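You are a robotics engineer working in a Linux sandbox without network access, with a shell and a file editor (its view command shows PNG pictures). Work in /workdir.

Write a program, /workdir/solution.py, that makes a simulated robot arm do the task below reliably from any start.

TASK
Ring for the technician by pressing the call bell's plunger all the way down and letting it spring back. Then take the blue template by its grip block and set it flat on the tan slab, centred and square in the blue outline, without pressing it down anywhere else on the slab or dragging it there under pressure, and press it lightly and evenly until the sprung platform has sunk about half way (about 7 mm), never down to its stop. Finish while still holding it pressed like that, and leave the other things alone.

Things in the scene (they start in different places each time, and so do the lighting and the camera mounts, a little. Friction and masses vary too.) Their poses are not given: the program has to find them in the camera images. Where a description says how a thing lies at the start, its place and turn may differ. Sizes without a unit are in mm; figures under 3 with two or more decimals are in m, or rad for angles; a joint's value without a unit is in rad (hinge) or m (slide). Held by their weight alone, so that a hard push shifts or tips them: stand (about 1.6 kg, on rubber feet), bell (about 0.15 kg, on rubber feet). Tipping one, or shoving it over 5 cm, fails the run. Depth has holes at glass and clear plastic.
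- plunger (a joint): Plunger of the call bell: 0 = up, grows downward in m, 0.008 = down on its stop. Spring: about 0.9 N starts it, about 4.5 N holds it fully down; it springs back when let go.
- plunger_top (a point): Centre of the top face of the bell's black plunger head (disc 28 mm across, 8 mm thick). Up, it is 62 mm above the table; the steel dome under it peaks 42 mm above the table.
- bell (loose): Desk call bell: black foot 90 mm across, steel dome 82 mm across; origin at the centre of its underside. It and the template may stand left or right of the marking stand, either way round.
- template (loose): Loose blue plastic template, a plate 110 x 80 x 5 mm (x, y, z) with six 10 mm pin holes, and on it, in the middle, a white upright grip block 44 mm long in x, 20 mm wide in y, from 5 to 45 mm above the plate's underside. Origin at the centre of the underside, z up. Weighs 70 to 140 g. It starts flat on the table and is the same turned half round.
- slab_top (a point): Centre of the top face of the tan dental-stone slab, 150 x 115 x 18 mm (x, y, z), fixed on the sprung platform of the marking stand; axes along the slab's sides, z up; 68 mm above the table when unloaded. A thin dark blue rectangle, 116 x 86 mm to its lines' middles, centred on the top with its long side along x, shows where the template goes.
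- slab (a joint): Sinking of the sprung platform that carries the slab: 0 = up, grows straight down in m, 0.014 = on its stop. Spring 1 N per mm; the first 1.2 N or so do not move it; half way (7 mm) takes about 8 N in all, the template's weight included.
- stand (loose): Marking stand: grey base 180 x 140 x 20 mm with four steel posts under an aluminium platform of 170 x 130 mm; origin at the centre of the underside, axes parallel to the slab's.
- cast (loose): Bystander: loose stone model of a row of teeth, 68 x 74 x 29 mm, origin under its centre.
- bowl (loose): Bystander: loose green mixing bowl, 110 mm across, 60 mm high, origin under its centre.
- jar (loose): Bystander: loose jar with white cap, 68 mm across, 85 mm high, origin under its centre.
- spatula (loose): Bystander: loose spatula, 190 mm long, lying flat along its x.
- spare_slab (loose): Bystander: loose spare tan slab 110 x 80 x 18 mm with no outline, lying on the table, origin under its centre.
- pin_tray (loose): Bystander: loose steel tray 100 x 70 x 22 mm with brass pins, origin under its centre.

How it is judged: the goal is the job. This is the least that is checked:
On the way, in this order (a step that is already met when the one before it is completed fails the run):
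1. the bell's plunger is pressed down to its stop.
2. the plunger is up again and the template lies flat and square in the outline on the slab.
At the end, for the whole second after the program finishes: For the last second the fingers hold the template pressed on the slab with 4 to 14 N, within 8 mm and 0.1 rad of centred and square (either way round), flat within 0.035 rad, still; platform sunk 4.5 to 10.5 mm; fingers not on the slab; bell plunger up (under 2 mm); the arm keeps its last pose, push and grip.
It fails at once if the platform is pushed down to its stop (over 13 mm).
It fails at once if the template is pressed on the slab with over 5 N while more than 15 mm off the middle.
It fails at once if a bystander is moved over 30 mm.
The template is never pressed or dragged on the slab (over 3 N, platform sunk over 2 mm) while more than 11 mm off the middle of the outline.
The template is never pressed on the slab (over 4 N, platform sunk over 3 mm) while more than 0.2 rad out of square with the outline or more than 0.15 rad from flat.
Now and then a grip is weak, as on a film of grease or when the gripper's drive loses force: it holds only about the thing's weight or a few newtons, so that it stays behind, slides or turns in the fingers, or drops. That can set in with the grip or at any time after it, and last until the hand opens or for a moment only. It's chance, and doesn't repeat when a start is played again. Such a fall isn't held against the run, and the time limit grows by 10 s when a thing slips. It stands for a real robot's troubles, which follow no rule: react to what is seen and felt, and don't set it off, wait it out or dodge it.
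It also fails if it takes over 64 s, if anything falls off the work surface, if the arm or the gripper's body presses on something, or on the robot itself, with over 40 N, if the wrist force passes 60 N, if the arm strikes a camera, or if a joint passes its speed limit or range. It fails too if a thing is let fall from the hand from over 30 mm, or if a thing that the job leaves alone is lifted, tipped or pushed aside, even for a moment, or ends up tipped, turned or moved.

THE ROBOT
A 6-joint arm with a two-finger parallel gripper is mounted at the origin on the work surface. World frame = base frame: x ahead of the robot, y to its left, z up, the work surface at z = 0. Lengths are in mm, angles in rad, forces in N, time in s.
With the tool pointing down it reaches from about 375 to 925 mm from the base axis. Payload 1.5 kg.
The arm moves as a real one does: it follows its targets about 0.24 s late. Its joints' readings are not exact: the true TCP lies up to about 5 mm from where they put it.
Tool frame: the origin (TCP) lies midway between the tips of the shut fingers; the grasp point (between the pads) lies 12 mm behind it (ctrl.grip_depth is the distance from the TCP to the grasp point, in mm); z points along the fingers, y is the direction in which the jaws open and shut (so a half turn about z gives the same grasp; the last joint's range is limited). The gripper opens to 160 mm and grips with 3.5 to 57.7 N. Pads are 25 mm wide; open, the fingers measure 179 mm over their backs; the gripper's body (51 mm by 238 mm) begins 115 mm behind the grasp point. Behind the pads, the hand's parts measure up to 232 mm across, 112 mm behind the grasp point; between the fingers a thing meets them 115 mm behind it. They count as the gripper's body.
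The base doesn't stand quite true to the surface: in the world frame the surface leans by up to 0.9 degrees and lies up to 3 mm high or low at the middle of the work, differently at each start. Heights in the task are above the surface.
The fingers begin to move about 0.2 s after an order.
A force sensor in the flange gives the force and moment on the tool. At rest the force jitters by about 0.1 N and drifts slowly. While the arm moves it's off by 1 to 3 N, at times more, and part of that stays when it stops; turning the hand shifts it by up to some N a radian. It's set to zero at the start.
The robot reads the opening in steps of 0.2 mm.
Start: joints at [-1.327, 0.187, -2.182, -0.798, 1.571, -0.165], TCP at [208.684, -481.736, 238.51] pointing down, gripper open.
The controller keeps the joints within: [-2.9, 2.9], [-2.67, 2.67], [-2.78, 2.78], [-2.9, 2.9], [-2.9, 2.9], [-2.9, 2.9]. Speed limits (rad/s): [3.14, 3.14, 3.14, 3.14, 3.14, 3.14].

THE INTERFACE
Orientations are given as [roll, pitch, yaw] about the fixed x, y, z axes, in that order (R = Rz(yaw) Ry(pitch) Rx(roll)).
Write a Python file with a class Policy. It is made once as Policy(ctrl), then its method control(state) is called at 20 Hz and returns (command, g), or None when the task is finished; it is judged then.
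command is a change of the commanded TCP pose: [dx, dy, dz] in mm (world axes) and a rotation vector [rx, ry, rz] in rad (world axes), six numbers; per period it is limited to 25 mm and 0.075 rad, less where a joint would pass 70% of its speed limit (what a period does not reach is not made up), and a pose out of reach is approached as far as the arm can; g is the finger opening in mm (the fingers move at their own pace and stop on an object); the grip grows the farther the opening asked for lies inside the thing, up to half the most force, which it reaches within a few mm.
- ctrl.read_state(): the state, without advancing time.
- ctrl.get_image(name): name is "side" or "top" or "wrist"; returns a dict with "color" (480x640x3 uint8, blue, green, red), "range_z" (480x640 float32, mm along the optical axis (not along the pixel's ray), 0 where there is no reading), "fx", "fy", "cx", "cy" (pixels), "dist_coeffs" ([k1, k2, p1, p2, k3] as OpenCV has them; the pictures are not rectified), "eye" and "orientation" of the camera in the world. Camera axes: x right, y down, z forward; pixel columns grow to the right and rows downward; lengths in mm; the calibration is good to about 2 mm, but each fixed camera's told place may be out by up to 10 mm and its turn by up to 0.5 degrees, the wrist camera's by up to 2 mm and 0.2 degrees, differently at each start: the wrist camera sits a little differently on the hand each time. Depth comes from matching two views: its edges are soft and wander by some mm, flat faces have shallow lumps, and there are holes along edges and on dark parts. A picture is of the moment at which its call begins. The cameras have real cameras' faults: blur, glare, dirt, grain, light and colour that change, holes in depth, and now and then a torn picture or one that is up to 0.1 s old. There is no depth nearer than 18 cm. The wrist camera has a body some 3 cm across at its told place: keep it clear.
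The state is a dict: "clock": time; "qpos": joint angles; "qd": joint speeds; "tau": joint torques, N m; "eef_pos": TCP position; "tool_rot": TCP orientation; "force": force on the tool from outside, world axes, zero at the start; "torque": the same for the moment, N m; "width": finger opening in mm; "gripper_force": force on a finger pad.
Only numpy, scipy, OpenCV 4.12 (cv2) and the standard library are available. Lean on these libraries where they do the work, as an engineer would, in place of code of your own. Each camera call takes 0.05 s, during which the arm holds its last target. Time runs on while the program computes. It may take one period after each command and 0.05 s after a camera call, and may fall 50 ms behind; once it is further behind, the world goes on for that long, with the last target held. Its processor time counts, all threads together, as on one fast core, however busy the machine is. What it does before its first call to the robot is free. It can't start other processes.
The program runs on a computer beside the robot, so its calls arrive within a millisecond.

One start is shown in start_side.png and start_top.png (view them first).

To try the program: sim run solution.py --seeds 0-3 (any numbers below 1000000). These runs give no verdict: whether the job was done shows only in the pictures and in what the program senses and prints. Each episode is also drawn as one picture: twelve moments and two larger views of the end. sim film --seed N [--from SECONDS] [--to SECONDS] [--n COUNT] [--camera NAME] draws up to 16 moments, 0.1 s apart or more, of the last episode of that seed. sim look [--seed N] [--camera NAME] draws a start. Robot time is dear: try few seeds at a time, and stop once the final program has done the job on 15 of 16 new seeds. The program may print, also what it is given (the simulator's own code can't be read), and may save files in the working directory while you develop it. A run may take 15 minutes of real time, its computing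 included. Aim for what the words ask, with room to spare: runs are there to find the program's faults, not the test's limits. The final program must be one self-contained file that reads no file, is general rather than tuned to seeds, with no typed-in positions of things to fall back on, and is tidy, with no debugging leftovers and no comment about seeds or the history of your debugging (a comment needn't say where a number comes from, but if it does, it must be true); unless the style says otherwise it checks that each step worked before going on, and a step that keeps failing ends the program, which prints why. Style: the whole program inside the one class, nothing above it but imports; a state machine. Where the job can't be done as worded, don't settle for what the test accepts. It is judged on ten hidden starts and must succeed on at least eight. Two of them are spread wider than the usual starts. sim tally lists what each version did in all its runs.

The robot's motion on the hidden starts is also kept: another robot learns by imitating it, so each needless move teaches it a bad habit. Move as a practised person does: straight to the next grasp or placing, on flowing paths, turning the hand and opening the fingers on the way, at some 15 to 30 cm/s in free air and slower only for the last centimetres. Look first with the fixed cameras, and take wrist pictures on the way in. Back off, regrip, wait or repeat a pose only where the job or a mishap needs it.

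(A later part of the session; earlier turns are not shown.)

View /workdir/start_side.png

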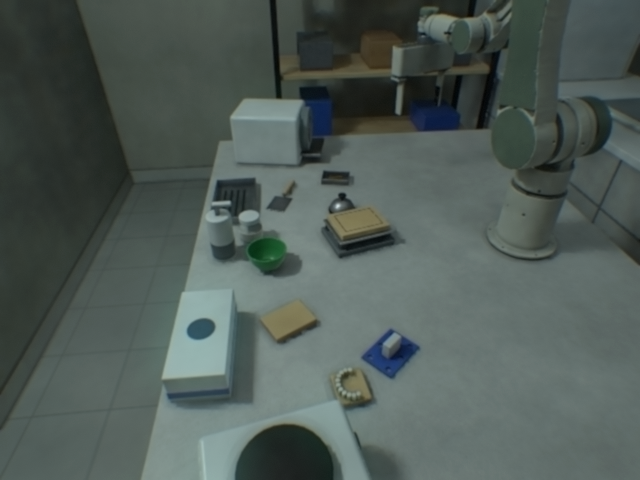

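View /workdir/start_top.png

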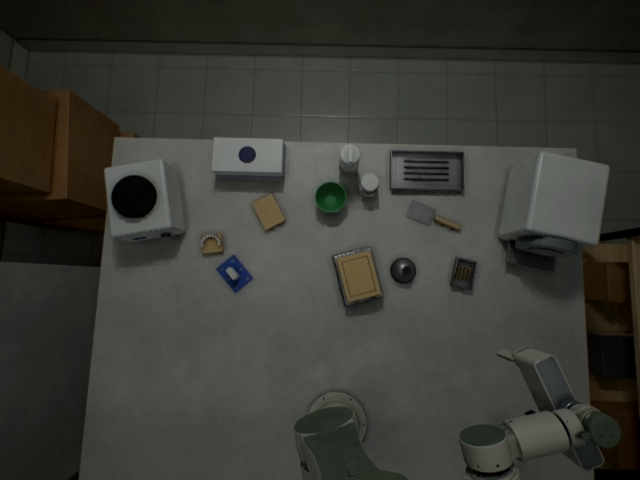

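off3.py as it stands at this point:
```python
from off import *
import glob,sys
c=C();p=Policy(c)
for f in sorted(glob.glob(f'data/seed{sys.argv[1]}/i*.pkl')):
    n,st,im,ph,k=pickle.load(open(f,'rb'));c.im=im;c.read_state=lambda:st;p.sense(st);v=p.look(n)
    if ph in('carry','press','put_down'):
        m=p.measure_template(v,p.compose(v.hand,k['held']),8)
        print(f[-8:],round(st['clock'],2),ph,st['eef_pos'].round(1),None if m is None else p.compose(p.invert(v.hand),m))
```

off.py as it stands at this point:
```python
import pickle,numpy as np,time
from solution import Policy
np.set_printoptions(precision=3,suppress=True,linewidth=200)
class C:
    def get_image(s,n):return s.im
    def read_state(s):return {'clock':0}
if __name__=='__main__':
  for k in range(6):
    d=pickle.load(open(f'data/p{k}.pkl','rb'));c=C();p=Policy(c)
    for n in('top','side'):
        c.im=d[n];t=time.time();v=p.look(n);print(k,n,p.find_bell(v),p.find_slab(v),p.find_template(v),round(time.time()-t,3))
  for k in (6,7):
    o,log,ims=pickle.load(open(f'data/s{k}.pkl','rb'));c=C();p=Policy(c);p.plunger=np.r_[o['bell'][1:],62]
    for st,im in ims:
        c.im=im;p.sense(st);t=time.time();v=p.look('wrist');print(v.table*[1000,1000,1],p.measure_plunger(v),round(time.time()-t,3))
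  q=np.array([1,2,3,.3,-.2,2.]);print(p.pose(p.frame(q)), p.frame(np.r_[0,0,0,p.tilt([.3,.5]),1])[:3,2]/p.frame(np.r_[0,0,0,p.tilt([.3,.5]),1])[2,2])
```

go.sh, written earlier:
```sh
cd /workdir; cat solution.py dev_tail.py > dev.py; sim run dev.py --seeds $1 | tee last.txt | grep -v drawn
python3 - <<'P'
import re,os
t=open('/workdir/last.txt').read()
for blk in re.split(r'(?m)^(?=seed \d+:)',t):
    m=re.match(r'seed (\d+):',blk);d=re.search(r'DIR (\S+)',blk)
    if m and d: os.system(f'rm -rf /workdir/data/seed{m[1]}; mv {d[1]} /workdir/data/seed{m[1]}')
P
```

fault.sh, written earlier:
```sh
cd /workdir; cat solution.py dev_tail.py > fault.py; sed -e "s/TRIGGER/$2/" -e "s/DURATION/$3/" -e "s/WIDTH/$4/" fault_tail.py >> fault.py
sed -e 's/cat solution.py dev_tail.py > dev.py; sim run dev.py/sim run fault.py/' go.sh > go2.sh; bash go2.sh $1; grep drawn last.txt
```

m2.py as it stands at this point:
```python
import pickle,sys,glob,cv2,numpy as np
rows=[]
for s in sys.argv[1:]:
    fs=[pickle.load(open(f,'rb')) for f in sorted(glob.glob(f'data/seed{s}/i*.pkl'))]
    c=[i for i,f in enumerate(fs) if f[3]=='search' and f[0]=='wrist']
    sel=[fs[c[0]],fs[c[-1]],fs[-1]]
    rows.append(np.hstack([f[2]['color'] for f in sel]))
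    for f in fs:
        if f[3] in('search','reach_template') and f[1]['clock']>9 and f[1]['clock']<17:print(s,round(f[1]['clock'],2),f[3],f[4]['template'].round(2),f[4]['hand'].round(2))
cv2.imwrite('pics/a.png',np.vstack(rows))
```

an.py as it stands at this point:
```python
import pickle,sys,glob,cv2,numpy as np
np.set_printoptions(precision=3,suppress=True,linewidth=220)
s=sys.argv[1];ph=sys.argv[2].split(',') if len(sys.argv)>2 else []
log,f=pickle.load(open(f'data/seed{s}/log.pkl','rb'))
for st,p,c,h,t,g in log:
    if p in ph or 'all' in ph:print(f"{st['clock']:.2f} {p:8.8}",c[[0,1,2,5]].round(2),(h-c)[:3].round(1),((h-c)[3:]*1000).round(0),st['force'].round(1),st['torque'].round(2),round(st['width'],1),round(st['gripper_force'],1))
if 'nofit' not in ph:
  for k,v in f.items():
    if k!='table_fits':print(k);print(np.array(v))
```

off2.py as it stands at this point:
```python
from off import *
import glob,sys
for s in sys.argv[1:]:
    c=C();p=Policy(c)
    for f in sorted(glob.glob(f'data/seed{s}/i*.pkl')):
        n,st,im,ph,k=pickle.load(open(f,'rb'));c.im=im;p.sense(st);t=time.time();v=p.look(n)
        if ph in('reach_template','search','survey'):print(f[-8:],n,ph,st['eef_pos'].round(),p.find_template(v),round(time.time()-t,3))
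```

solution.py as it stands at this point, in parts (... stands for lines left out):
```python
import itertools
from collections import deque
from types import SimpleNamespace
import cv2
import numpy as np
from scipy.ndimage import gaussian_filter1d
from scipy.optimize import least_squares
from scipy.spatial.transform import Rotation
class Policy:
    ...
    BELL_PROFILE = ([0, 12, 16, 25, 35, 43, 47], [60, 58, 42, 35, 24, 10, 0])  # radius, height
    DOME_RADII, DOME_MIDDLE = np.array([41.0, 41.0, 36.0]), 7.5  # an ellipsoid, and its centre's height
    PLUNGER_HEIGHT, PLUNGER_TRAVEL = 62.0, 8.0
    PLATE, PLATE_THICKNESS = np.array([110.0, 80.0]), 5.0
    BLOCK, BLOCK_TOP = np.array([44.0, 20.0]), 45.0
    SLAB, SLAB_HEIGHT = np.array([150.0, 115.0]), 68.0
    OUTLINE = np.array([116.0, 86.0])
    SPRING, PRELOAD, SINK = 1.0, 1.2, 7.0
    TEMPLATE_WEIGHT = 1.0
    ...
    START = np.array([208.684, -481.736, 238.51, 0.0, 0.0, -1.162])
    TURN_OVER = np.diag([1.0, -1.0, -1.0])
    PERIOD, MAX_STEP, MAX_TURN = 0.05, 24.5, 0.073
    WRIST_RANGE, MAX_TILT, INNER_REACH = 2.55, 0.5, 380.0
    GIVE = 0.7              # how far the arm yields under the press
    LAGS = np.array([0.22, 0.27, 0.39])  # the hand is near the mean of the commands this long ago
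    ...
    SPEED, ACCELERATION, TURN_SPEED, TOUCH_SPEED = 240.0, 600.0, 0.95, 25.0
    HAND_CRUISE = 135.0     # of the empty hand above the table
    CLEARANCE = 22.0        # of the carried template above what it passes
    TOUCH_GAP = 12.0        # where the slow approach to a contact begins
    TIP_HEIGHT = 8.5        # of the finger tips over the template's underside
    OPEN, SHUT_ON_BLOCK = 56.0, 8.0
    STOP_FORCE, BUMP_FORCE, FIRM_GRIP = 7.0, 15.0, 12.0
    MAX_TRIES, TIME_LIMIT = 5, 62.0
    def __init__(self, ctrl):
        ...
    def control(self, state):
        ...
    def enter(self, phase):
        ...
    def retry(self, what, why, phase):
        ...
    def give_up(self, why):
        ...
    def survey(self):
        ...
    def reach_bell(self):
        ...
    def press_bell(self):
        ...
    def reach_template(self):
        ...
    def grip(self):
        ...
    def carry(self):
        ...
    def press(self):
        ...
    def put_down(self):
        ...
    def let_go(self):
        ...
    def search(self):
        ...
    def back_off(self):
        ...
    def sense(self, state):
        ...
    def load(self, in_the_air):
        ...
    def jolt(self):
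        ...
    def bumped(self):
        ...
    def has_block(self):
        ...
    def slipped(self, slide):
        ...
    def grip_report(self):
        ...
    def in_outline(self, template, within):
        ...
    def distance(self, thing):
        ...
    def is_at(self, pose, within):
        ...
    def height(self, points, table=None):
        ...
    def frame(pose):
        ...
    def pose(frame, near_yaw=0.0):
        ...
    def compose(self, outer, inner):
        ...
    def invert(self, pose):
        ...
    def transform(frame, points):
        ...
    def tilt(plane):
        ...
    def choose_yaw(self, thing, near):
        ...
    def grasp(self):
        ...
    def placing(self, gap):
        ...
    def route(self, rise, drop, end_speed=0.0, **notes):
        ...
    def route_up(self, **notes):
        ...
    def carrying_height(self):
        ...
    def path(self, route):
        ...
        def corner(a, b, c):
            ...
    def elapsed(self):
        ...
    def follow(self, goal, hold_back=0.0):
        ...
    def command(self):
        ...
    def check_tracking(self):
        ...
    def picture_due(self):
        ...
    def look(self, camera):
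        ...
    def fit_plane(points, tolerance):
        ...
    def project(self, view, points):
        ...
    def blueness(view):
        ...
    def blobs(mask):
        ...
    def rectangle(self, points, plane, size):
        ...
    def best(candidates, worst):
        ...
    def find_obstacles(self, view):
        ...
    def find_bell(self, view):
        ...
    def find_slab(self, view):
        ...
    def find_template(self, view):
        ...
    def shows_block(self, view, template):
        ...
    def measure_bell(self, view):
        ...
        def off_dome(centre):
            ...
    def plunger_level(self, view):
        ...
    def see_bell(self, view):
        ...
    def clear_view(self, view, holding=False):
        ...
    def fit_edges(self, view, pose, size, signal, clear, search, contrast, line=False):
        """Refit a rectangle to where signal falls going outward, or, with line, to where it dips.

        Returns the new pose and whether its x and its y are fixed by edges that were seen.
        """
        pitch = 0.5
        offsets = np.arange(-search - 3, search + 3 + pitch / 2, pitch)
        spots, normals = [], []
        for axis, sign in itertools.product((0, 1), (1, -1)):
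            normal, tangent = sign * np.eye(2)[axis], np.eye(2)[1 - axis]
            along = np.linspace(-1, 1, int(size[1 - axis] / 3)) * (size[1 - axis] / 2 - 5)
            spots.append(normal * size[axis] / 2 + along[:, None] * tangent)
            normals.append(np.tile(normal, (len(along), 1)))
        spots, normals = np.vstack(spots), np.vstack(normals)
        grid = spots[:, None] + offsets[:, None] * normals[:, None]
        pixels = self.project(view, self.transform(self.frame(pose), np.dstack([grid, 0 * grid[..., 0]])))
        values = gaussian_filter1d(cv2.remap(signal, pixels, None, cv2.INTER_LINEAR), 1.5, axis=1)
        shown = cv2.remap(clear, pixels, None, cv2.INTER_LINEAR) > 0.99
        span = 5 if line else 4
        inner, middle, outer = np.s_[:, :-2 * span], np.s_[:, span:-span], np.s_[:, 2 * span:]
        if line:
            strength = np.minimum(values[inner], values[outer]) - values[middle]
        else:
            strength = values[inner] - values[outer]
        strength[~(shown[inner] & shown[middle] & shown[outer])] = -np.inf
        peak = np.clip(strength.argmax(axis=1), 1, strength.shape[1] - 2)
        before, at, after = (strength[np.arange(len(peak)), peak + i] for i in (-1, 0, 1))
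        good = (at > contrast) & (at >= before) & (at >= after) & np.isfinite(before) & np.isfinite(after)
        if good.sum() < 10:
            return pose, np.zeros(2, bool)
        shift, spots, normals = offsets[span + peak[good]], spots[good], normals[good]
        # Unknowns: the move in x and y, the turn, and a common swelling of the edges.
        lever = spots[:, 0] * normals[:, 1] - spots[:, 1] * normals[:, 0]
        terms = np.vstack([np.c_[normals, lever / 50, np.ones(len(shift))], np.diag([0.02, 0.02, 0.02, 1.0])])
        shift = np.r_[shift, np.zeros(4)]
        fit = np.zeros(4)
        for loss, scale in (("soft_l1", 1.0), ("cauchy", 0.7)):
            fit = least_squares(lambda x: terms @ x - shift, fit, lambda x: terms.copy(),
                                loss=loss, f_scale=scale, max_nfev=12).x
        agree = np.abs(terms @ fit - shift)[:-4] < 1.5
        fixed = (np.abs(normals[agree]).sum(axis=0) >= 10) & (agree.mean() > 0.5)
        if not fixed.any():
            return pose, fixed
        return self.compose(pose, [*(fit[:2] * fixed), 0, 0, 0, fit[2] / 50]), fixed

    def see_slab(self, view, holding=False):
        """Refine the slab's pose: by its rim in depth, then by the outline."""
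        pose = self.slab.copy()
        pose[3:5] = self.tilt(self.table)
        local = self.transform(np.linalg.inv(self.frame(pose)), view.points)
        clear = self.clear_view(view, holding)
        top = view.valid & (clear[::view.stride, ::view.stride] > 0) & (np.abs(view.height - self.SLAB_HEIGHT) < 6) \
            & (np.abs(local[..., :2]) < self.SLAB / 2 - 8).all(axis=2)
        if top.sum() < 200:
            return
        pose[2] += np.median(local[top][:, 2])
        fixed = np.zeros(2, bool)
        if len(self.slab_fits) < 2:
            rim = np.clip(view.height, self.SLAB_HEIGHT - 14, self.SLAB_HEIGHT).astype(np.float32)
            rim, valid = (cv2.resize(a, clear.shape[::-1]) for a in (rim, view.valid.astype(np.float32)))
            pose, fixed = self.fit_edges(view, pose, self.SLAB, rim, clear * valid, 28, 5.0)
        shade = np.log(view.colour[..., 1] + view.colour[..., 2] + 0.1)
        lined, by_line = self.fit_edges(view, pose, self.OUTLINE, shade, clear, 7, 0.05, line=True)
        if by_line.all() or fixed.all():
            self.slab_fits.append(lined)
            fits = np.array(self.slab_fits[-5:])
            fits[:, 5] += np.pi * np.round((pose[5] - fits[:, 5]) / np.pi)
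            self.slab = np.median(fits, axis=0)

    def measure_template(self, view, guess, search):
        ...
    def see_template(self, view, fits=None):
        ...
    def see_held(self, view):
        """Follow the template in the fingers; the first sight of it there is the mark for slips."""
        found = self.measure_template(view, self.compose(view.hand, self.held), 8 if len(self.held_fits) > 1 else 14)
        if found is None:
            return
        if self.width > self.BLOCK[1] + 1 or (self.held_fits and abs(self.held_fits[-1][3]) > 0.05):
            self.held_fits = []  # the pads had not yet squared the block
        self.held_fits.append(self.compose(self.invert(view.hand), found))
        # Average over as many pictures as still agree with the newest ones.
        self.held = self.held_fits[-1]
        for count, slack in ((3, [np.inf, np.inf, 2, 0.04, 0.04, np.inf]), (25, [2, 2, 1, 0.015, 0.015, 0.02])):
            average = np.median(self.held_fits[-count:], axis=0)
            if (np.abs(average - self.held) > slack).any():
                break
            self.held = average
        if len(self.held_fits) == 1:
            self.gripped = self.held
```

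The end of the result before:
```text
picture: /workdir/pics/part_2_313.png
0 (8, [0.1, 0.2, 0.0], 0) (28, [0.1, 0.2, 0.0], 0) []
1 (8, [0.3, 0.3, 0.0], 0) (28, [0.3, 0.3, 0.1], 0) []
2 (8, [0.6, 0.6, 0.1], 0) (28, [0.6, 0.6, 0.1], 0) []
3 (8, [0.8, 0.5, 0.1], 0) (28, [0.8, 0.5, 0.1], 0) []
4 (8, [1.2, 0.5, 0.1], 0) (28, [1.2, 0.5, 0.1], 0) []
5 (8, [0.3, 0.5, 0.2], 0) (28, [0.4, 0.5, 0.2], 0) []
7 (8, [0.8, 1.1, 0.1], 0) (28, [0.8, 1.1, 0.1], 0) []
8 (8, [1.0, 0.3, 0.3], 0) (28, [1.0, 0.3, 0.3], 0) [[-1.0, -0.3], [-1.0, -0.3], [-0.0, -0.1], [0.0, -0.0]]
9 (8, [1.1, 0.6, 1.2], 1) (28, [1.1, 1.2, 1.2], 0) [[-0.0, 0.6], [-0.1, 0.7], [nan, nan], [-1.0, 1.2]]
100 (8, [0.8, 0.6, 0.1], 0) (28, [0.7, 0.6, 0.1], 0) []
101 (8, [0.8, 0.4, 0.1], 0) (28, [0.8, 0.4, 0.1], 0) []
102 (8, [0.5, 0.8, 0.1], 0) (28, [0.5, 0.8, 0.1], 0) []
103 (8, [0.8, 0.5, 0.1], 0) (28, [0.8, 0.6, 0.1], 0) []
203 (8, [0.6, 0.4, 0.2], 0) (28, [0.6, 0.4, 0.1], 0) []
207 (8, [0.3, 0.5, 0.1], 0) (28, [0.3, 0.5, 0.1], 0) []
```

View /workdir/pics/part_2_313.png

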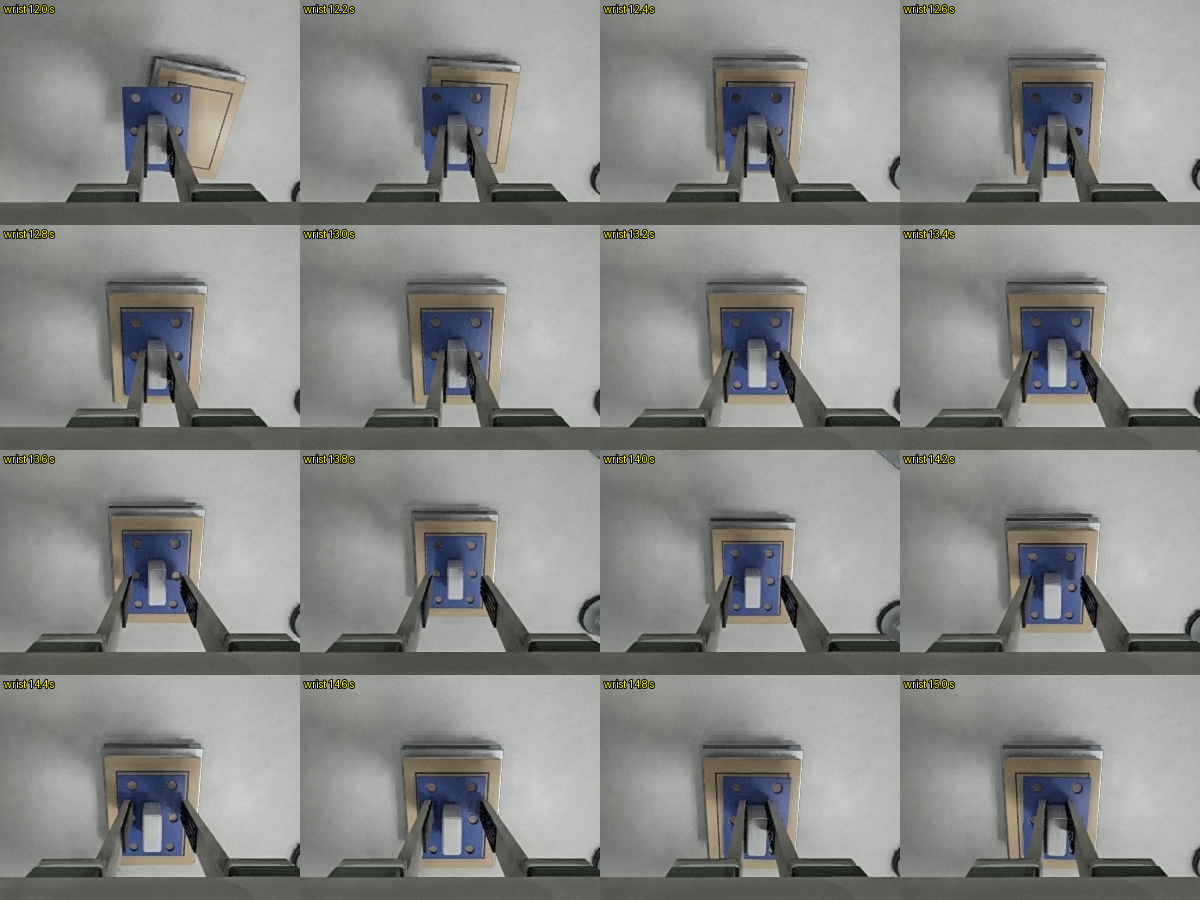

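```bash
cd /workdir; cat > regrip_tail.py <<'E'

Dev = Policy
class Policy(Dev):
    fired = False
    def slipped(s, slide):
        if not s.fired and s.phase == 'press' and s.load(False) > 4:
            s.fired = True; print('FORCED'); return True
        return super().slipped(slide)
E
cat solution.py dev_tail.py regrip_tail.py > fault.py; bash go2.sh 313; python3 off3.py 313 | cut -c1-130; python3 an.py 313 | sed -n '/template_fits/,/slab_fits/p;/^slab$/,+1p'; python3 - <<'E'
from off import *
import glob,cv2
c=C();p=Policy(c);o=[]
for f in sorted(glob.glob('data/seed313/i*.pkl')):
    n,st,im,ph,k=pickle.load(open(f,'rb'));c.im=im;c.read_state=lambda:st;p.sense(st);v=p.look(n)
    if ph=='let_go':o.append(np.hstack([im['color'],cv2.cvtColor(np.clip(p.blueness(v)*400,0,255).astype(np.uint8),cv2.COLOR_GRAY2BGR)]))
cv2.imwrite('pics/a.png',np.vstack(o[:2]))
E
```

View /workdir/pics/a.png

```text
seed 313: ran (15.12 s, 0.17 s of it while the program computed)
  peaks (forces smoothed over 0.04 s; joint_speed as a share of its limit): {'wrist_N': 14.66, 'joint_speed': 0.21}
  printed:
    DIR /workdir/data/r378928483_17181
    FORCED
    10.4 s: the grip gives way (29 N on a pad, template moved 0.0 mm); trying again
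    Done: pressing with 7.7 N, platform sunk 6.8 mm, 0.7 mm off the middle
    survey@0.00 reach_bell@0.27 press_bell@1.92 reach_template@3.32 grip@6.97 carry@7.47 press@9.47 put_down@10.37 let_go@10.82 reach_template@11.32 grip@11.42 carry@11.92 press@12.47 done@13.82 maxcpu 0.033
1 run
i023.pkl 7.47 carry [507.3 230.2   7.1] [ 0.24   0.015 -9.222  0.001  0.002  0.001]
i024.pkl 7.62 carry [507.4 230.3   7.1] [ 0.274  0.007 -9.297 -0.    -0.001  0.001]
i025.pkl 7.77 carry [506.4 230.   10.4] [ 0.296 -0.029 -9.223 -0.     0.001  0.002]
i026.pkl 7.92 carry [506.8 230.2  27. ] [ 0.286 -0.004 -9.279 -0.001 -0.001  0.001]
i027.pkl 8.07 carry [507.3 225.1  54. ] [ 0.365 -0.206 -9.183 -0.002  0.002  0.007]
i028.pkl 8.22 carry [507.6 207.6  78.5] [ 0.149 -0.199 -9.258 -0.001 -0.001  0.005]
i029.pkl 8.37 carry [507.2 179.9  93.8] [ 0.093 -0.266 -9.259 -0.001  0.     0.004]
i030.pkl 8.52 carry [505.8 147.8 100. ] [ 0.104 -0.294 -9.29  -0.001 -0.     0.003]
i031.pkl 8.67 carry [504.7 114.4 101.9] [ 0.396 -0.29  -9.163 -0.001  0.002  0.005]
i032.pkl 8.82 carry [503.9  80.9 102.4] [ 0.01  -0.517 -9.205 -0.002  0.002  0.004]
i033.pkl 8.97 carry [503.2  47.6 102.6] [ 0.642 -0.098 -9.241 -0.     0.     0.004]
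i034.pkl 9.12 carry [502.5  16.6 102.3] [ 0.588  0.059 -9.276  0.    -0.001  0.004]
i035.pkl 9.27 carry [501.8  -8.6 102.2] [ 0.539  0.202 -9.185 -0.001  0.002  0.001]
i036.pkl 9.42 carry [500.9 -27.3 100.2] [ 0.481  0.318 -9.253 -0.001 -0.    -0.001]
i037.pkl 9.57 press [500.4 -39.6  95.6] [ 0.555  0.064 -9.273 -0.    -0.001  0.003]
i038.pkl 9.72 press [499.8 -44.2  89.2] [ 0.273 -0.109 -9.243  0.001  0.001  0.004]
i039.pkl 9.87 press [499.8 -45.5  84.4] [-0.067 -0.085 -9.288  0.    -0.001  0.003]
i040.pkl 10.02 press [499.9 -46.   80.6] [-0.047  0.281 -9.155  0.     0.002  0.001]
i041.pkl 10.17 press [500.  -46.2  76.9] [-0.008  0.332 -9.209  0.001  0.001  0.001]
i042.pkl 10.32 press [500.5 -46.4  73.8] [ 0.259  0.161 -9.209 -0.001  0.004  0.   ]
i043.pkl 10.47 put_down [500.5 -46.4  71.6] [ 0.197  0.151 -9.257 -0.001  0.003 -0.   ]
i044.pkl 10.62 put_down [500.3 -46.5  74.1] [ 0.218  0.13  -9.228 -0.002  0.002 -0.001]
i045.pkl 10.77 put_down [499.6 -46.5  76.9] [ 0.24   0.121 -9.216  0.     0.001 -0.002]
i048.pkl 11.92 carry [503.3 -51.4  76. ] [-3.759 -0.009 -8.475  0.001  0.     0.004]
i049.pkl 12.07 carry [503.4 -51.5  76. ] [-4.012 -0.074 -8.555  0.001 -0.002  0.002]
i050.pkl 12.22 carry [502.1 -51.2  79.6] [-3.721 -0.065 -8.539  0.002 -0.002  0.003]
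i051.pkl 12.37 carry [504.  -50.9  93.8] [-3.671  0.069 -8.416 -0.     0.001  0.004]
i052.pkl 12.52 press [504.4 -48.5  95.6] [-3.885  0.378 -8.554  0.002 -0.001  0.003]
i053.pkl 12.67 press [503.9 -47.5  90.1] [-3.867  0.313 -8.43   0.001  0.     0.005]
i054.pkl 12.82 press [503.6 -47.1  85.7] [-4.045  0.274 -8.476 -0.001  0.     0.003]
i055.pkl 12.97 press [503.9 -47.1  82.2] [-4.534 -0.103 -8.425 -0.001  0.002  0.001]
i056.pkl 13.12 press [503.9 -47.1  78.5] [-4.158 -0.057 -8.581  0.002 -0.003 -0.002]
i057.pkl 13.27 press [504.3 -47.   75.1] [-3.962  0.111 -8.401 -0.001  0.004 -0.001]
i058.pkl 13.42 press [504.6 -47.   72. ] [-3.974  0.174 -8.543  0.002  0.001 -0.001]
i059.pkl 13.57 press [504.7 -47.   70.4] [-3.92   0.129 -8.421  0.001  0.005 -0.002]
i060.pkl 13.72 press [504.7 -47.1  69.8] [-3.896  0.136 -8.528  0.003  0.004 -0.002]
template_fits
[[499.51  -46.971  67.44   -0.007  -0.012  -0.082]
 [507.83  -56.357  67.606  -0.009  -0.012  -0.09 ]]
slab_fits
slab
[500.262 -46.669  68.11   -0.008  -0.014  -0.09 ]
```

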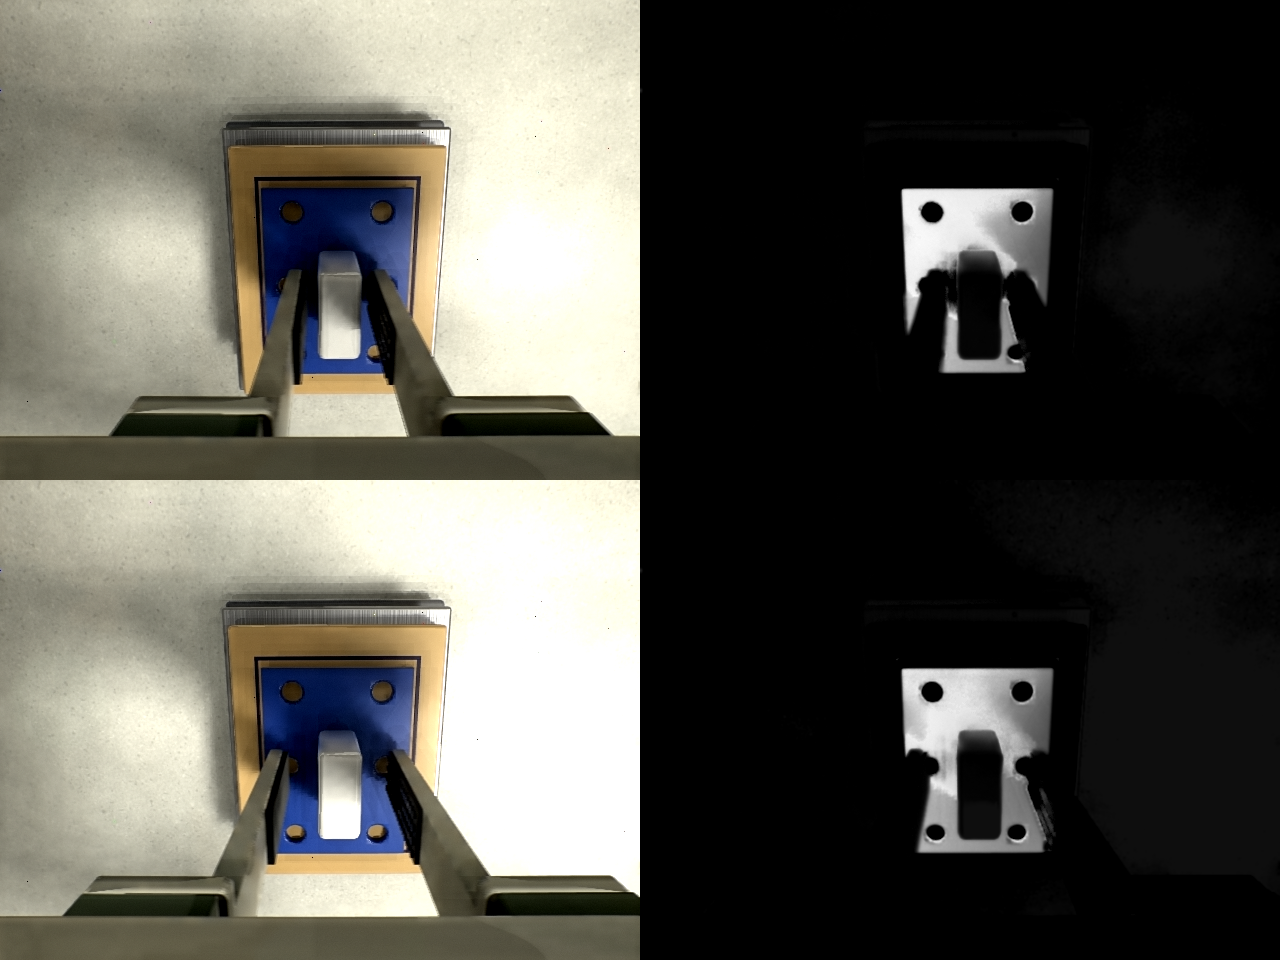

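```bash
cd /workdir; cp solution.py v12.py; python3 - <<'E'
s=open('solution.py').read()
def rep(a,b):
    global s
    assert s.count(a)==1,(a,s.count(a));s=s.replace(a,b)
rep('''        # Unknowns: the move in x and y, the turn, and a common swelling of the edges.
''','''        # Unknowns: the move in x and y, the turn, and a common swelling of the edges. The swelling
        # is bounded, because with only two edges in sight it cannot be told from a move.
        limits = np.array([np.inf, np.inf, np.inf, 0.7])
''')
rep('''                                loss=loss, f_scale=scale, max_nfev=12).x''','''                                bounds=(-limits, limits), loss=loss, f_scale=scale, max_nfev=20).x''')
rep("        fit = np.zeros(4)\n","        fit = np.r_[np.linalg.lstsq(terms[:, :3], shift, rcond=None)[0], 0]\n")
rep("8 if len(self.held_fits) > 1 else 14)","8 if len(self.held_fits) > 1 else 28)")
open('solution.py','w').write(s)
E
cat > off10.py <<'E'
from off import *
import glob,v12
rng=np.random.default_rng(1)
for name,cls in (('old',v12.Policy),('new',Policy)):
  E={'tpl':[],'held':[],'slab':[]};tm=0;rng=np.random.default_rng(1)
  for s in (0,1,2,3,4,100,101,102,103,203,207,313):
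    c=C();p=cls(c);F=pickle.load(open(f'data/seed{s}/log.pkl','rb'))[1]
    fs=[pickle.load(open(f,'rb')) for f in sorted(glob.glob(f'data/seed{s}/i*.pkl'))]
    T=[k['template'] for n,st,im,ph,k in fs if ph=='carry'][0]
    for n,st,im,ph,k in fs:
      c.im=im;c.read_state=lambda:st;p.sense(st);v=p.look(n);t0=time.time()
      a=rng.uniform(0,7);d=[12*np.cos(a),12*np.sin(a),0,0,0,rng.uniform(-.04,.04)]
      if ph=='let_go': T=F['slab']
      if (ph=='reach_template' and 30<p.distance(T)<250) or ph=='let_go':
        m=p.measure_template(v,p.compose(T,d),28);E['tpl'].append(np.nan if m is None else np.linalg.norm((m-T)[:2]))
        if ph=='let_go':print(name,s,E['tpl'][-1])
      if ph in('carry','press'):
        g=p.compose(v.hand,k['held']);m=p.measure_template(v,p.compose(g,d),28);E['held'].append(np.nan if m is None else np.linalg.norm((m-g)[:2]))
      tm=max(tm,time.time()-t0)
      if ph in('carry','reach_template') and 45<p.distance(F['slab'])<200 and s!=313:
        p.slab=p.compose(F['slab'],d);p.slab_fits=[];p.held=k['held'];p.see_slab(v,ph=='carry');E['slab'].append(np.linalg.norm((p.slab-F['slab'])[:2]) if p.slab_fits else np.nan)
  for k,e in E.items():
    e=np.array(e);print(name,k,len(e),'miss',np.isnan(e).sum(),np.nanpercentile(e,[50,95]),np.sort(e[~np.isnan(e)])[-5:],round(tm,3))
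E
python3 off10.py
```

```text
old 313 0.5434702058085494
old 313 12.362710213502613
old tpl 103 miss 0 [0.525 2.381] [ 2.801  2.876  3.114  6.696 12.363] 0.015
old held 299 miss 0 [0.388 0.964] [1.163 1.328 1.378 1.457 4.388] 0.015
old slab 165 miss 76 [ 0.762 17.148] [17.334 18.264 18.463 18.695 19.188] 0.015
new 313 0.5434703243117212
new 313 0.532283378211762
new tpl 103 miss 1 [0.522 2.053] [2.257 2.395 2.876 3.114 6.696] 0.017
new held 299 miss 0 [0.387 0.964] [1.163 1.328 1.378 1.457 4.413] 0.017
new slab 165 miss 77 [ 0.759 17.171] [17.334 18.264 18.463 18.695 19.188] 0.017
```

```bash
cd /workdir; cat > off11.py <<'E'
from off import *
import glob,collections
rng=np.random.default_rng(1)
class P(Policy):
    def fit_edges(s,*a,**k):
        r=super().fit_edges(*a,**k);s.o.append((r[1].astype(int).tolist(),s.compose(s.invert(s.T),r[0])[:2].round(1).tolist()));return r
cnt=collections.Counter();seq=[]
for s in (0,1,2,3,4,100,101,102,103,203,207):
    c=C();p=P(c);F=pickle.load(open(f'data/seed{s}/log.pkl','rb'))[1];p.T=F['slab'];V=[]
    for f in sorted(glob.glob(f'data/seed{s}/i*.pkl')):
      n,st,im,ph,k=pickle.load(open(f,'rb'));c.im=im;c.read_state=lambda:st;p.sense(st);v=p.look(n)
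      a=rng.uniform(0,7);d=[12*np.cos(a),12*np.sin(a),0,0,0,rng.uniform(-.04,.04)]
      if ph in('carry','reach_template') and 45<p.distance(F['slab'])<220:
        V.append((v,ph,k['held'],p.width))
        p.o=[];p.slab=p.compose(F['slab'],d);p.slab_fits=[];p.held=k['held'];p.see_slab(v,ph=='carry')
        e=np.linalg.norm((p.slab-F['slab'])[:2])
        cnt[ph,'none' if not p.slab_fits else 'ok' if e<4 else 'bad']+=1
        if p.slab_fits and e>4:print(s,ph,round(p.distance(F['slab'])),p.o)
    r=[]
    for a in np.arange(8)*np.pi/4:
        p.slab=p.compose(F['slab'],[15*np.cos(a),15*np.sin(a),0,0,0,.04]);p.slab_fits=[]
        for v,ph,h,w in V:
            p.held=h;p.width=w
            if ph=='carry' or len(p.slab_fits)<3:p.see_slab(v,ph=='carry')
        r.append(np.linalg.norm((p.slab-F['slab'])[:2]))
    print('sequence',s,np.round(r,1),len(p.slab_fits))
print(cnt)
E
python3 off11.py
```

```text
0 reach_template 114 [([1, 0], [0.9, -11.2]), ([1, 1], [0.4, -16.9])]
0 reach_template 153 [([0, 1], [11.5, 0.5]), ([1, 1], [18.3, -0.5])]
0 carry 78 [([0, 0], [12.0, -0.2]), ([1, 1], [18.7, 0.0])]
0 carry 60 [([0, 0], [-6.6, -10.0]), ([1, 1], [-0.1, -16.5])]
sequence 0 [ 0.   0.   0.1  0.   0.1 14.8 14.8 14.8] 6
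1 reach_template 135 [([1, 0], [-0.8, 11.6]), ([1, 1], [0.2, 15.4])]
sequence 1 [19.7  0.1 13.1 25.1 18.3  9.5 16.4 15.8] 6
sequence 2 [0.  0.  0.  0.  0.  0.1 0.1 0. ] 9
3 reach_template 166 [([0, 1], [-11.8, 2.2]), ([1, 1], [-18.5, 0.6])]
sequence 3 [0.3 0.2 0.3 0.3 0.2 0.2 0.3 0.3] 9
4 carry 49 [([1, 0], [-0.2, -11.3]), ([1, 1], [0.3, -14.6])]
sequence 4 [0.  0.  0.  0.  0.1 0.1 0.1 0. ] 11
100 reach_template 148 [([1, 0], [-1.6, 12.0]), ([1, 1], [-1.5, 17.3])]
100 carry 95 [([0, 1], [12.0, -1.3]), ([1, 1], [19.2, 0.0])]
sequence 100 [ 0.4 16.8 17.3 17.3  0.4 16.2 16.2 16.2] 4
101 reach_template 84 [([0, 0], [-2.3, 11.8]), ([1, 1], [0.2, 16.1])]
sequence 101 [0.  0.1 0.  0.1 0.1 0.  0.  0. ] 8
sequence 102 [ 0.1  0.   0.2 14.6 14.6 14.6  0.1  0.2] 8
sequence 103 [ 0.1  0.  17.6  0.   0.   0.   0.1  0. ] 10
sequence 203 [0.1 0.1 0.2 0.1 0.1 0.2 0.2 0.1] 9
sequence 207 [ 0.2 19.9 19.6 19.8  0.   8.5 14.8 15.7] 2
Counter({('carry', 'none'): 55, ('reach_template', 'none'): 53, ('reach_template', 'ok'): 45, ('carry', 'ok'): 39, ('reach_template', 'bad'): 6, ('carry', 'bad'): 4})
```

```bash
cd /workdir; python3 - <<'E'
s=open('solution.py').read()
def between(a,b,new):
    global s
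    i=s.index(a);j=s.index(b,i) if b else len(s);s=s[:i]+new+s[j:]
between("        fixed = np.zeros(2, bool)\n        if len(self.slab_fits) < 2","            self.slab_fits.append",'''        # The outline is the only line with tan on both sides.
        tan = np.maximum(view.colour[..., 2] - view.colour[..., 0], 0)
        contrast = max(0.2 * np.median(tan[::view.stride, ::view.stride][top]), 0.02)
        search = 8 if len(self.slab_fits) >= 3 else 25
        found, fixed = self.fit_edges(view, pose, self.OUTLINE, tan, clear, search, contrast, line=True)
        if not fixed.all() and len(self.slab_fits) < 3:
            rim = np.clip(view.height, self.SLAB_HEIGHT - 14, self.SLAB_HEIGHT).astype(np.float32)
            rim, valid = (cv2.resize(a, clear.shape[::-1]) for a in (rim, view.valid.astype(np.float32)))
            found, fixed = self.fit_edges(view, pose, self.SLAB, rim, clear * valid, search, 5.0)
        if fixed.all():
''')
s=s.replace("self.slab_fits.append(lined)","self.slab_fits.append(found)").replace("Refine the slab's pose: by its rim in depth, then by the outline.","Refine the slab's pose by the outline or, where glare hides that, by the slab's rim in depth.")
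open('solution.py','w').write(s)
E
sed -i 's/(0,1,2,3,4,100/(0,1,2,3,4,5,7,8,9,313,100/' off11.py; python3 off11.py
```

```text
sequence 0 [0.4 0.4 0.3 0.4 0.3 0.3 0.3 0.4] 9
sequence 1 [0.2 0.2 0.2 0.1 0.2 0.2 0.2 0.2] 9
2 carry 169 [([1, 0], [0.2, 11.7]), ([1, 1], [-0.5, 4.2])]
sequence 2 [0.2 0.1 0.2 0.3 0.2 0.3 0.2 0. ] 8
3 reach_template 71 [([1, 1], [-0.7, 5.2])]
sequence 3 [0.1 0.2 0.1 0.1 0.2 0.3 0.2 0.1] 9
sequence 4 [0.6 0.5 0.6 0.3 0.6 0.5 0.6 0.5] 11
sequence 5 [0.1 0.2 0.1 0.2 0.2 0.1 0.2 0.1] 11
sequence 7 [0.2 0.1 0.3 0.1 0.1 0.1 0.3 0.1] 9
sequence 8 [0.3 0.2 0.2 0.1 0.1 0.2 0.1 0.3] 8
sequence 9 [0.3 0.4 0.4 0.4 0.4 0.4 0.4 0.4] 9
313 carry 72 [([1, 1], [0.2, -7.9])]
sequence 313 [0.3 0.8 0.3 0.8 0.5 0.9 0.9 0.8] 7
sequence 100 [0.6 0.5 0.4 0.4 0.5 0.3 0.3 0.3] 8
101 reach_template 146 [([1, 0], [0.8, -7.2]), ([1, 1], [2.1, -3.6])]
sequence 101 [0.3 0.4 0.4 0.4 0.4 0.4 0.4 0.4] 8
102 reach_template 174 [([1, 1], [2.5, 8.4])]
102 reach_template 200 [([1, 1], [3.0, 10.2])]
sequence 102 [0.3 0.3 0.2 0.3 0.3 0.3 0.3 0.3] 8
103 carry 109 [([1, 1], [1.0, 6.3])]
sequence 103 [0.2 0.2 0.2 0.3 0.2 0.3 0.2 0.2] 10
sequence 203 [0.2 0.1 0.2 0.1 0.2 0.2 0.2 0.1] 8
207 carry 194 [([1, 0], [-0.4, 6.4]), ([1, 1], [1.5, 4.2])]
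sequence 207 [1.  1.8 1.8 1.  0.9 0.9 0.8 0.9] 6
Counter({('reach_template', 'ok'): 90, ('carry', 'ok'): 87, ('reach_template', 'none'): 50, ('carry', 'none'): 44, ('carry', 'bad'): 4, ('reach_template', 'bad'): 4})
```

```bash
cd /workdir; awk 'length>120' solution.py; sim run solution.py --seeds 400-415 | grep -v drawn | grep -v printed: | sed 's/peaks (.*limit)//'; python3 - <<'E'
import cv2,glob,numpy as np
ims=[cv2.imread(glob.glob(f'pics/film_*_{s}.png')[0]) for s in range(400,416)]
w=[cv2.resize(i[775:1065,160:460],(400,387)) for i in ims]
cv2.imwrite('pics/a.png',np.vstack([np.hstack(w[4*r:4*r+4]) for r in range(4)]))
E
sim tally | tail -2
```

View /workdir/pics/a.png

```text
seed 400: ran (13.18 s, 0.18 s of it while the program computed)
  : {'wrist_N': 15.16, 'joint_speed': 0.18}
    Done: pressing with 7.6 N, platform sunk 6.5 mm, 1.0 mm off the middle
seed 401: ran (13.69 s, 0.14 s of it while the program computed)
  : {'wrist_N': 11.33, 'joint_speed': 0.24}
    Done: pressing with 7.8 N, platform sunk 6.8 mm, 0.8 mm off the middle
seed 402: ran (11.32 s, 0.12 s of it while the program computed)
  : {'wrist_N': 17.85, 'joint_speed': 0.38}
    Done: pressing with 7.3 N, platform sunk 6.6 mm, 0.8 mm off the middle
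seed 403: ran (14.35 s, 0.15 s of it while the program computed)
  : {'wrist_N': 17.63, 'joint_speed': 0.26}
    Done: pressing with 7.7 N, platform sunk 6.4 mm, 1.7 mm off the middle
seed 404: ran (14.12 s, 0.12 s of it while the program computed)
  : {'wrist_N': 10.52, 'joint_speed': 0.34}
    Done: pressing with 7.0 N, platform sunk 6.7 mm, 0.7 mm off the middle
seed 405: ran (16.67 s, 0.12 s of it while the program computed)
  : {'wrist_N': 16.36, 'joint_speed': 0.21}
    Done: pressing with 7.7 N, platform sunk 6.3 mm, 1.7 mm off the middle
seed 406: ran (12.97 s, 0.12 s of it while the program computed)
  : {'wrist_N': 10.91, 'joint_speed': 0.2}
    Done: pressing with 7.3 N, platform sunk 6.9 mm, 0.7 mm off the middle
seed 407: ran (14.33 s, 0.13 s of it while the program computed)
  : {'wrist_N': 16.91, 'joint_speed': 0.26}
    Done: pressing with 8.2 N, platform sunk 6.6 mm, 1.4 mm off the middle
seed 408: ran (12.39 s, 0.14 s of it while the program computed)
  : {'wrist_N': 13.16, 'joint_speed': 0.42}
    Done: pressing with 7.7 N, platform sunk 6.7 mm, 1.1 mm off the middle
seed 409: ran (12.95 s, 0.15 s of it while the program computed)
  : {'wrist_N': 12.14, 'joint_speed': 0.27}
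    Done: pressing with 7.6 N, platform sunk 6.5 mm, 1.2 mm off the middle
seed 410: ran (14.82 s, 0.12 s of it while the program computed)
  : {'wrist_N': 15.39, 'joint_speed': 0.22}
    Done: pressing with 7.3 N, platform sunk 6.4 mm, 1.4 mm off the middle
seed 411: ran (13.1 s, 0.15 s of it while the program computed)
  : {'wrist_N': 12.49, 'joint_speed': 0.29}
    Done: pressing with 6.9 N, platform sunk 6.8 mm, 0.6 mm off the middle
seed 412: ran (12.8 s, 0.15 s of it while the program computed)
  : {'wrist_N': 15.56, 'joint_speed': 0.29}
    Done: pressing with 7.8 N, platform sunk 6.5 mm, 1.2 mm off the middle
seed 413: ran (11.72 s, 0.12 s of it while the program computed)
  : {'wrist_N': 12.55, 'joint_speed': 0.21}
    Done: pressing with 7.6 N, platform sunk 6.8 mm, 0.7 mm off the middle
seed 414: ran (13.5 s, 0.15 s of it while the program computed)
  : {'wrist_N': 18.3, 'joint_speed': 0.26}
    Done: pressing with 7.6 N, platform sunk 6.3 mm, 1.7 mm off the middle
seed 415: ran (15.32 s, 0.12 s of it while the program computed)
  : {'wrist_N': 14.24, 'joint_speed': 0.18}
    8.1 s: the grip gives way at the lift (7 N on a pad, template moved 3.1 mm); trying again
    Done: pressing with 7.0 N, platform sunk 6.4 mm, 0.8 mm off the middle
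16 run
version 13, fault.py: 1 runs, on seeds 313; peak wrist force 15 N, highest fall 0 mm, largest shift of a thing to be left alone 0 mm
version 14, solution.py as it stands: 16 runs, on seeds 400-415; peak wrist force 18 N, highest fall 0 mm, largest shift of a thing to be left alone 0 mm
```

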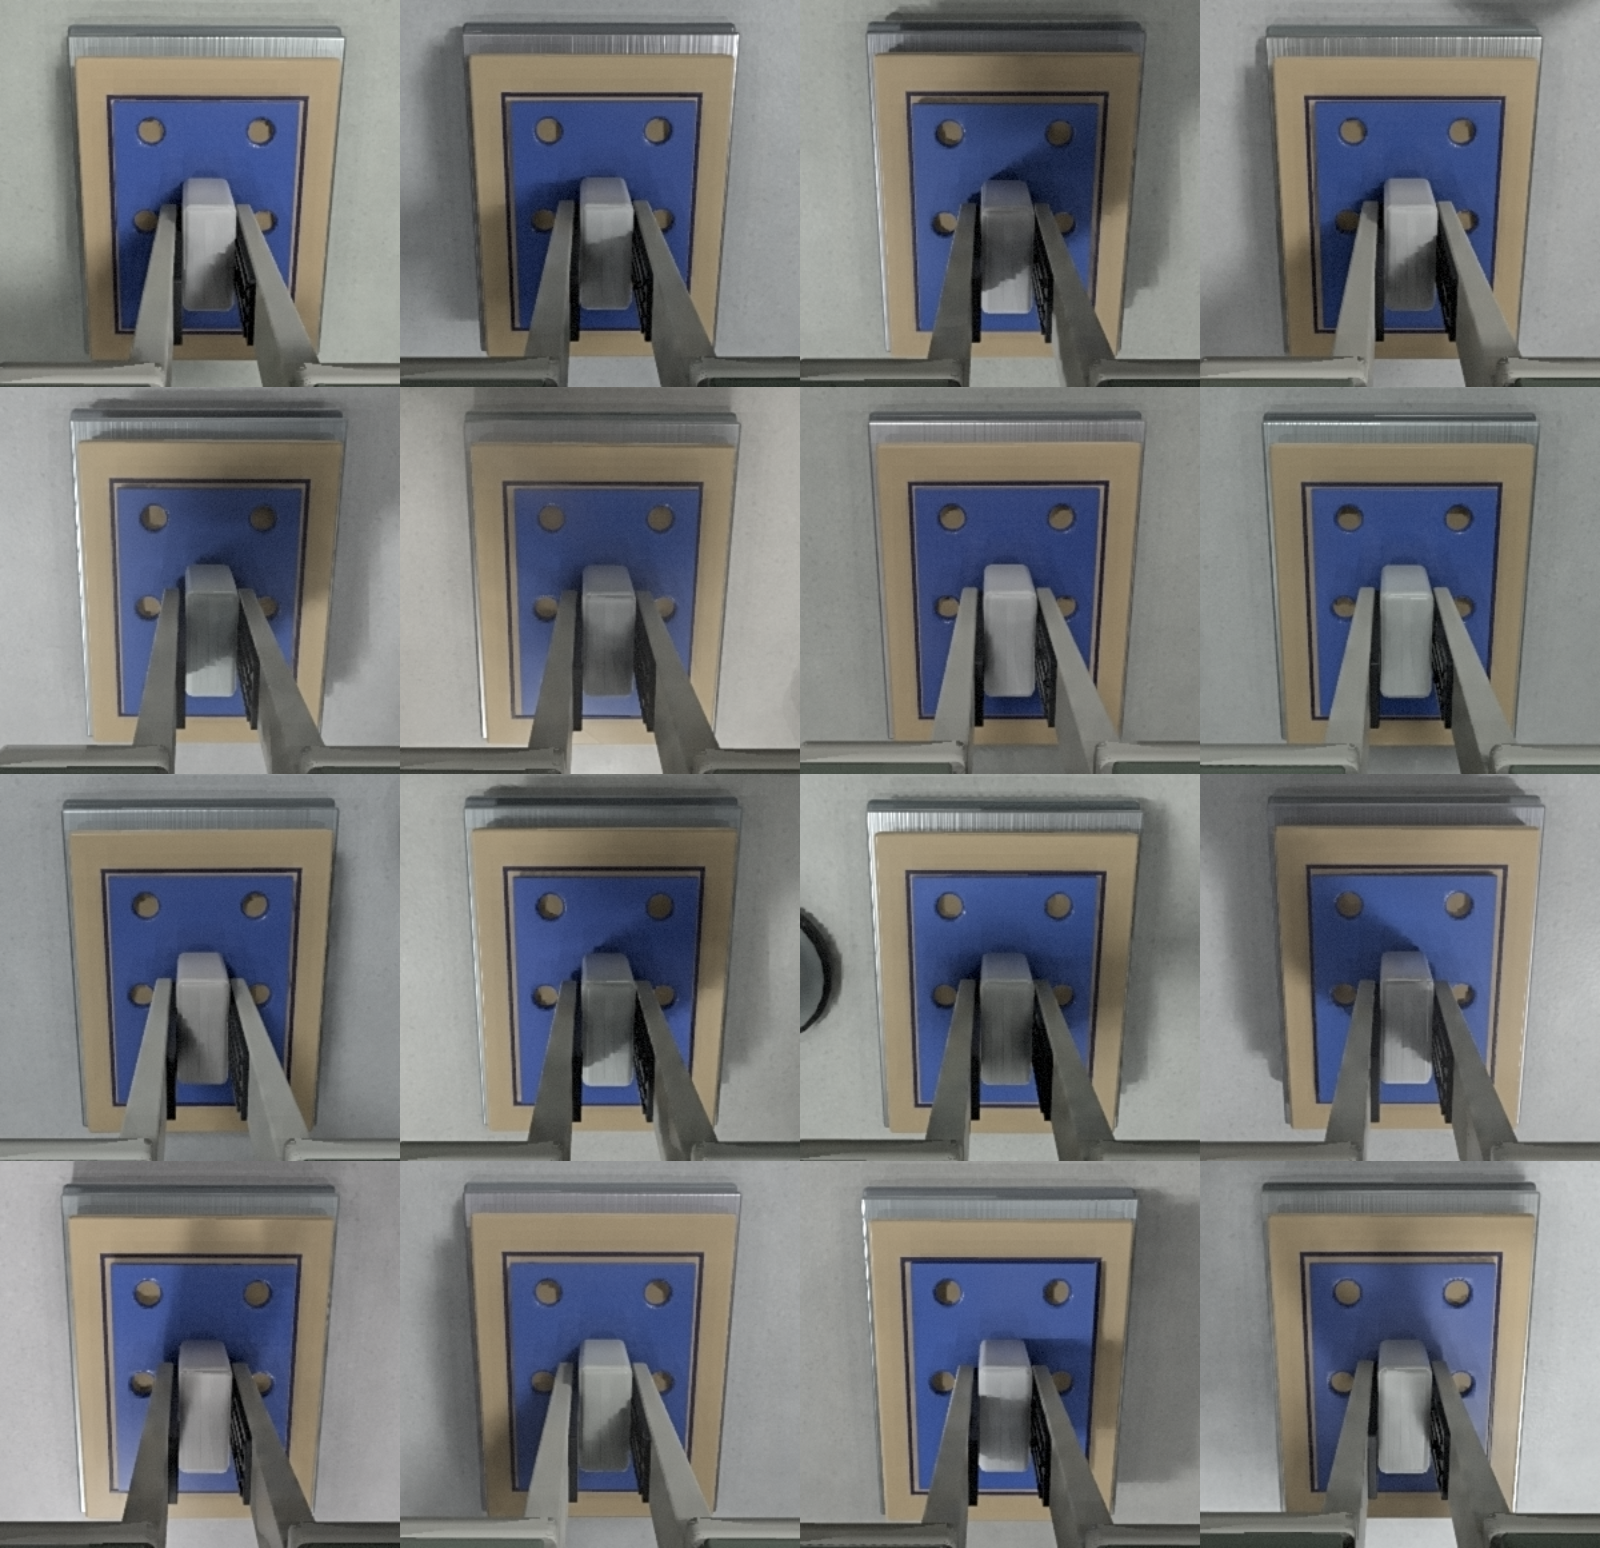

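```bash
cd /workdir; rm -rf data __pycache__ last.txt go.sh go2.sh fault.sh; find . -maxdepth 1 -name '*.py' ! -name solution.py -delete; ls; grep -niE 'seed|open\(|pickle|debug' solution.py; wc -l solution.py; sim tally | tail -1
```

```text
pics
solution.py
start_side.png
start_top.png
880 solution.py
version 14, solution.py as it stands: 16 runs, on seeds 400-415; peak wrist force 18 N, highest fall 0 mm, largest shift of a thing to be left alone 0 mm
```

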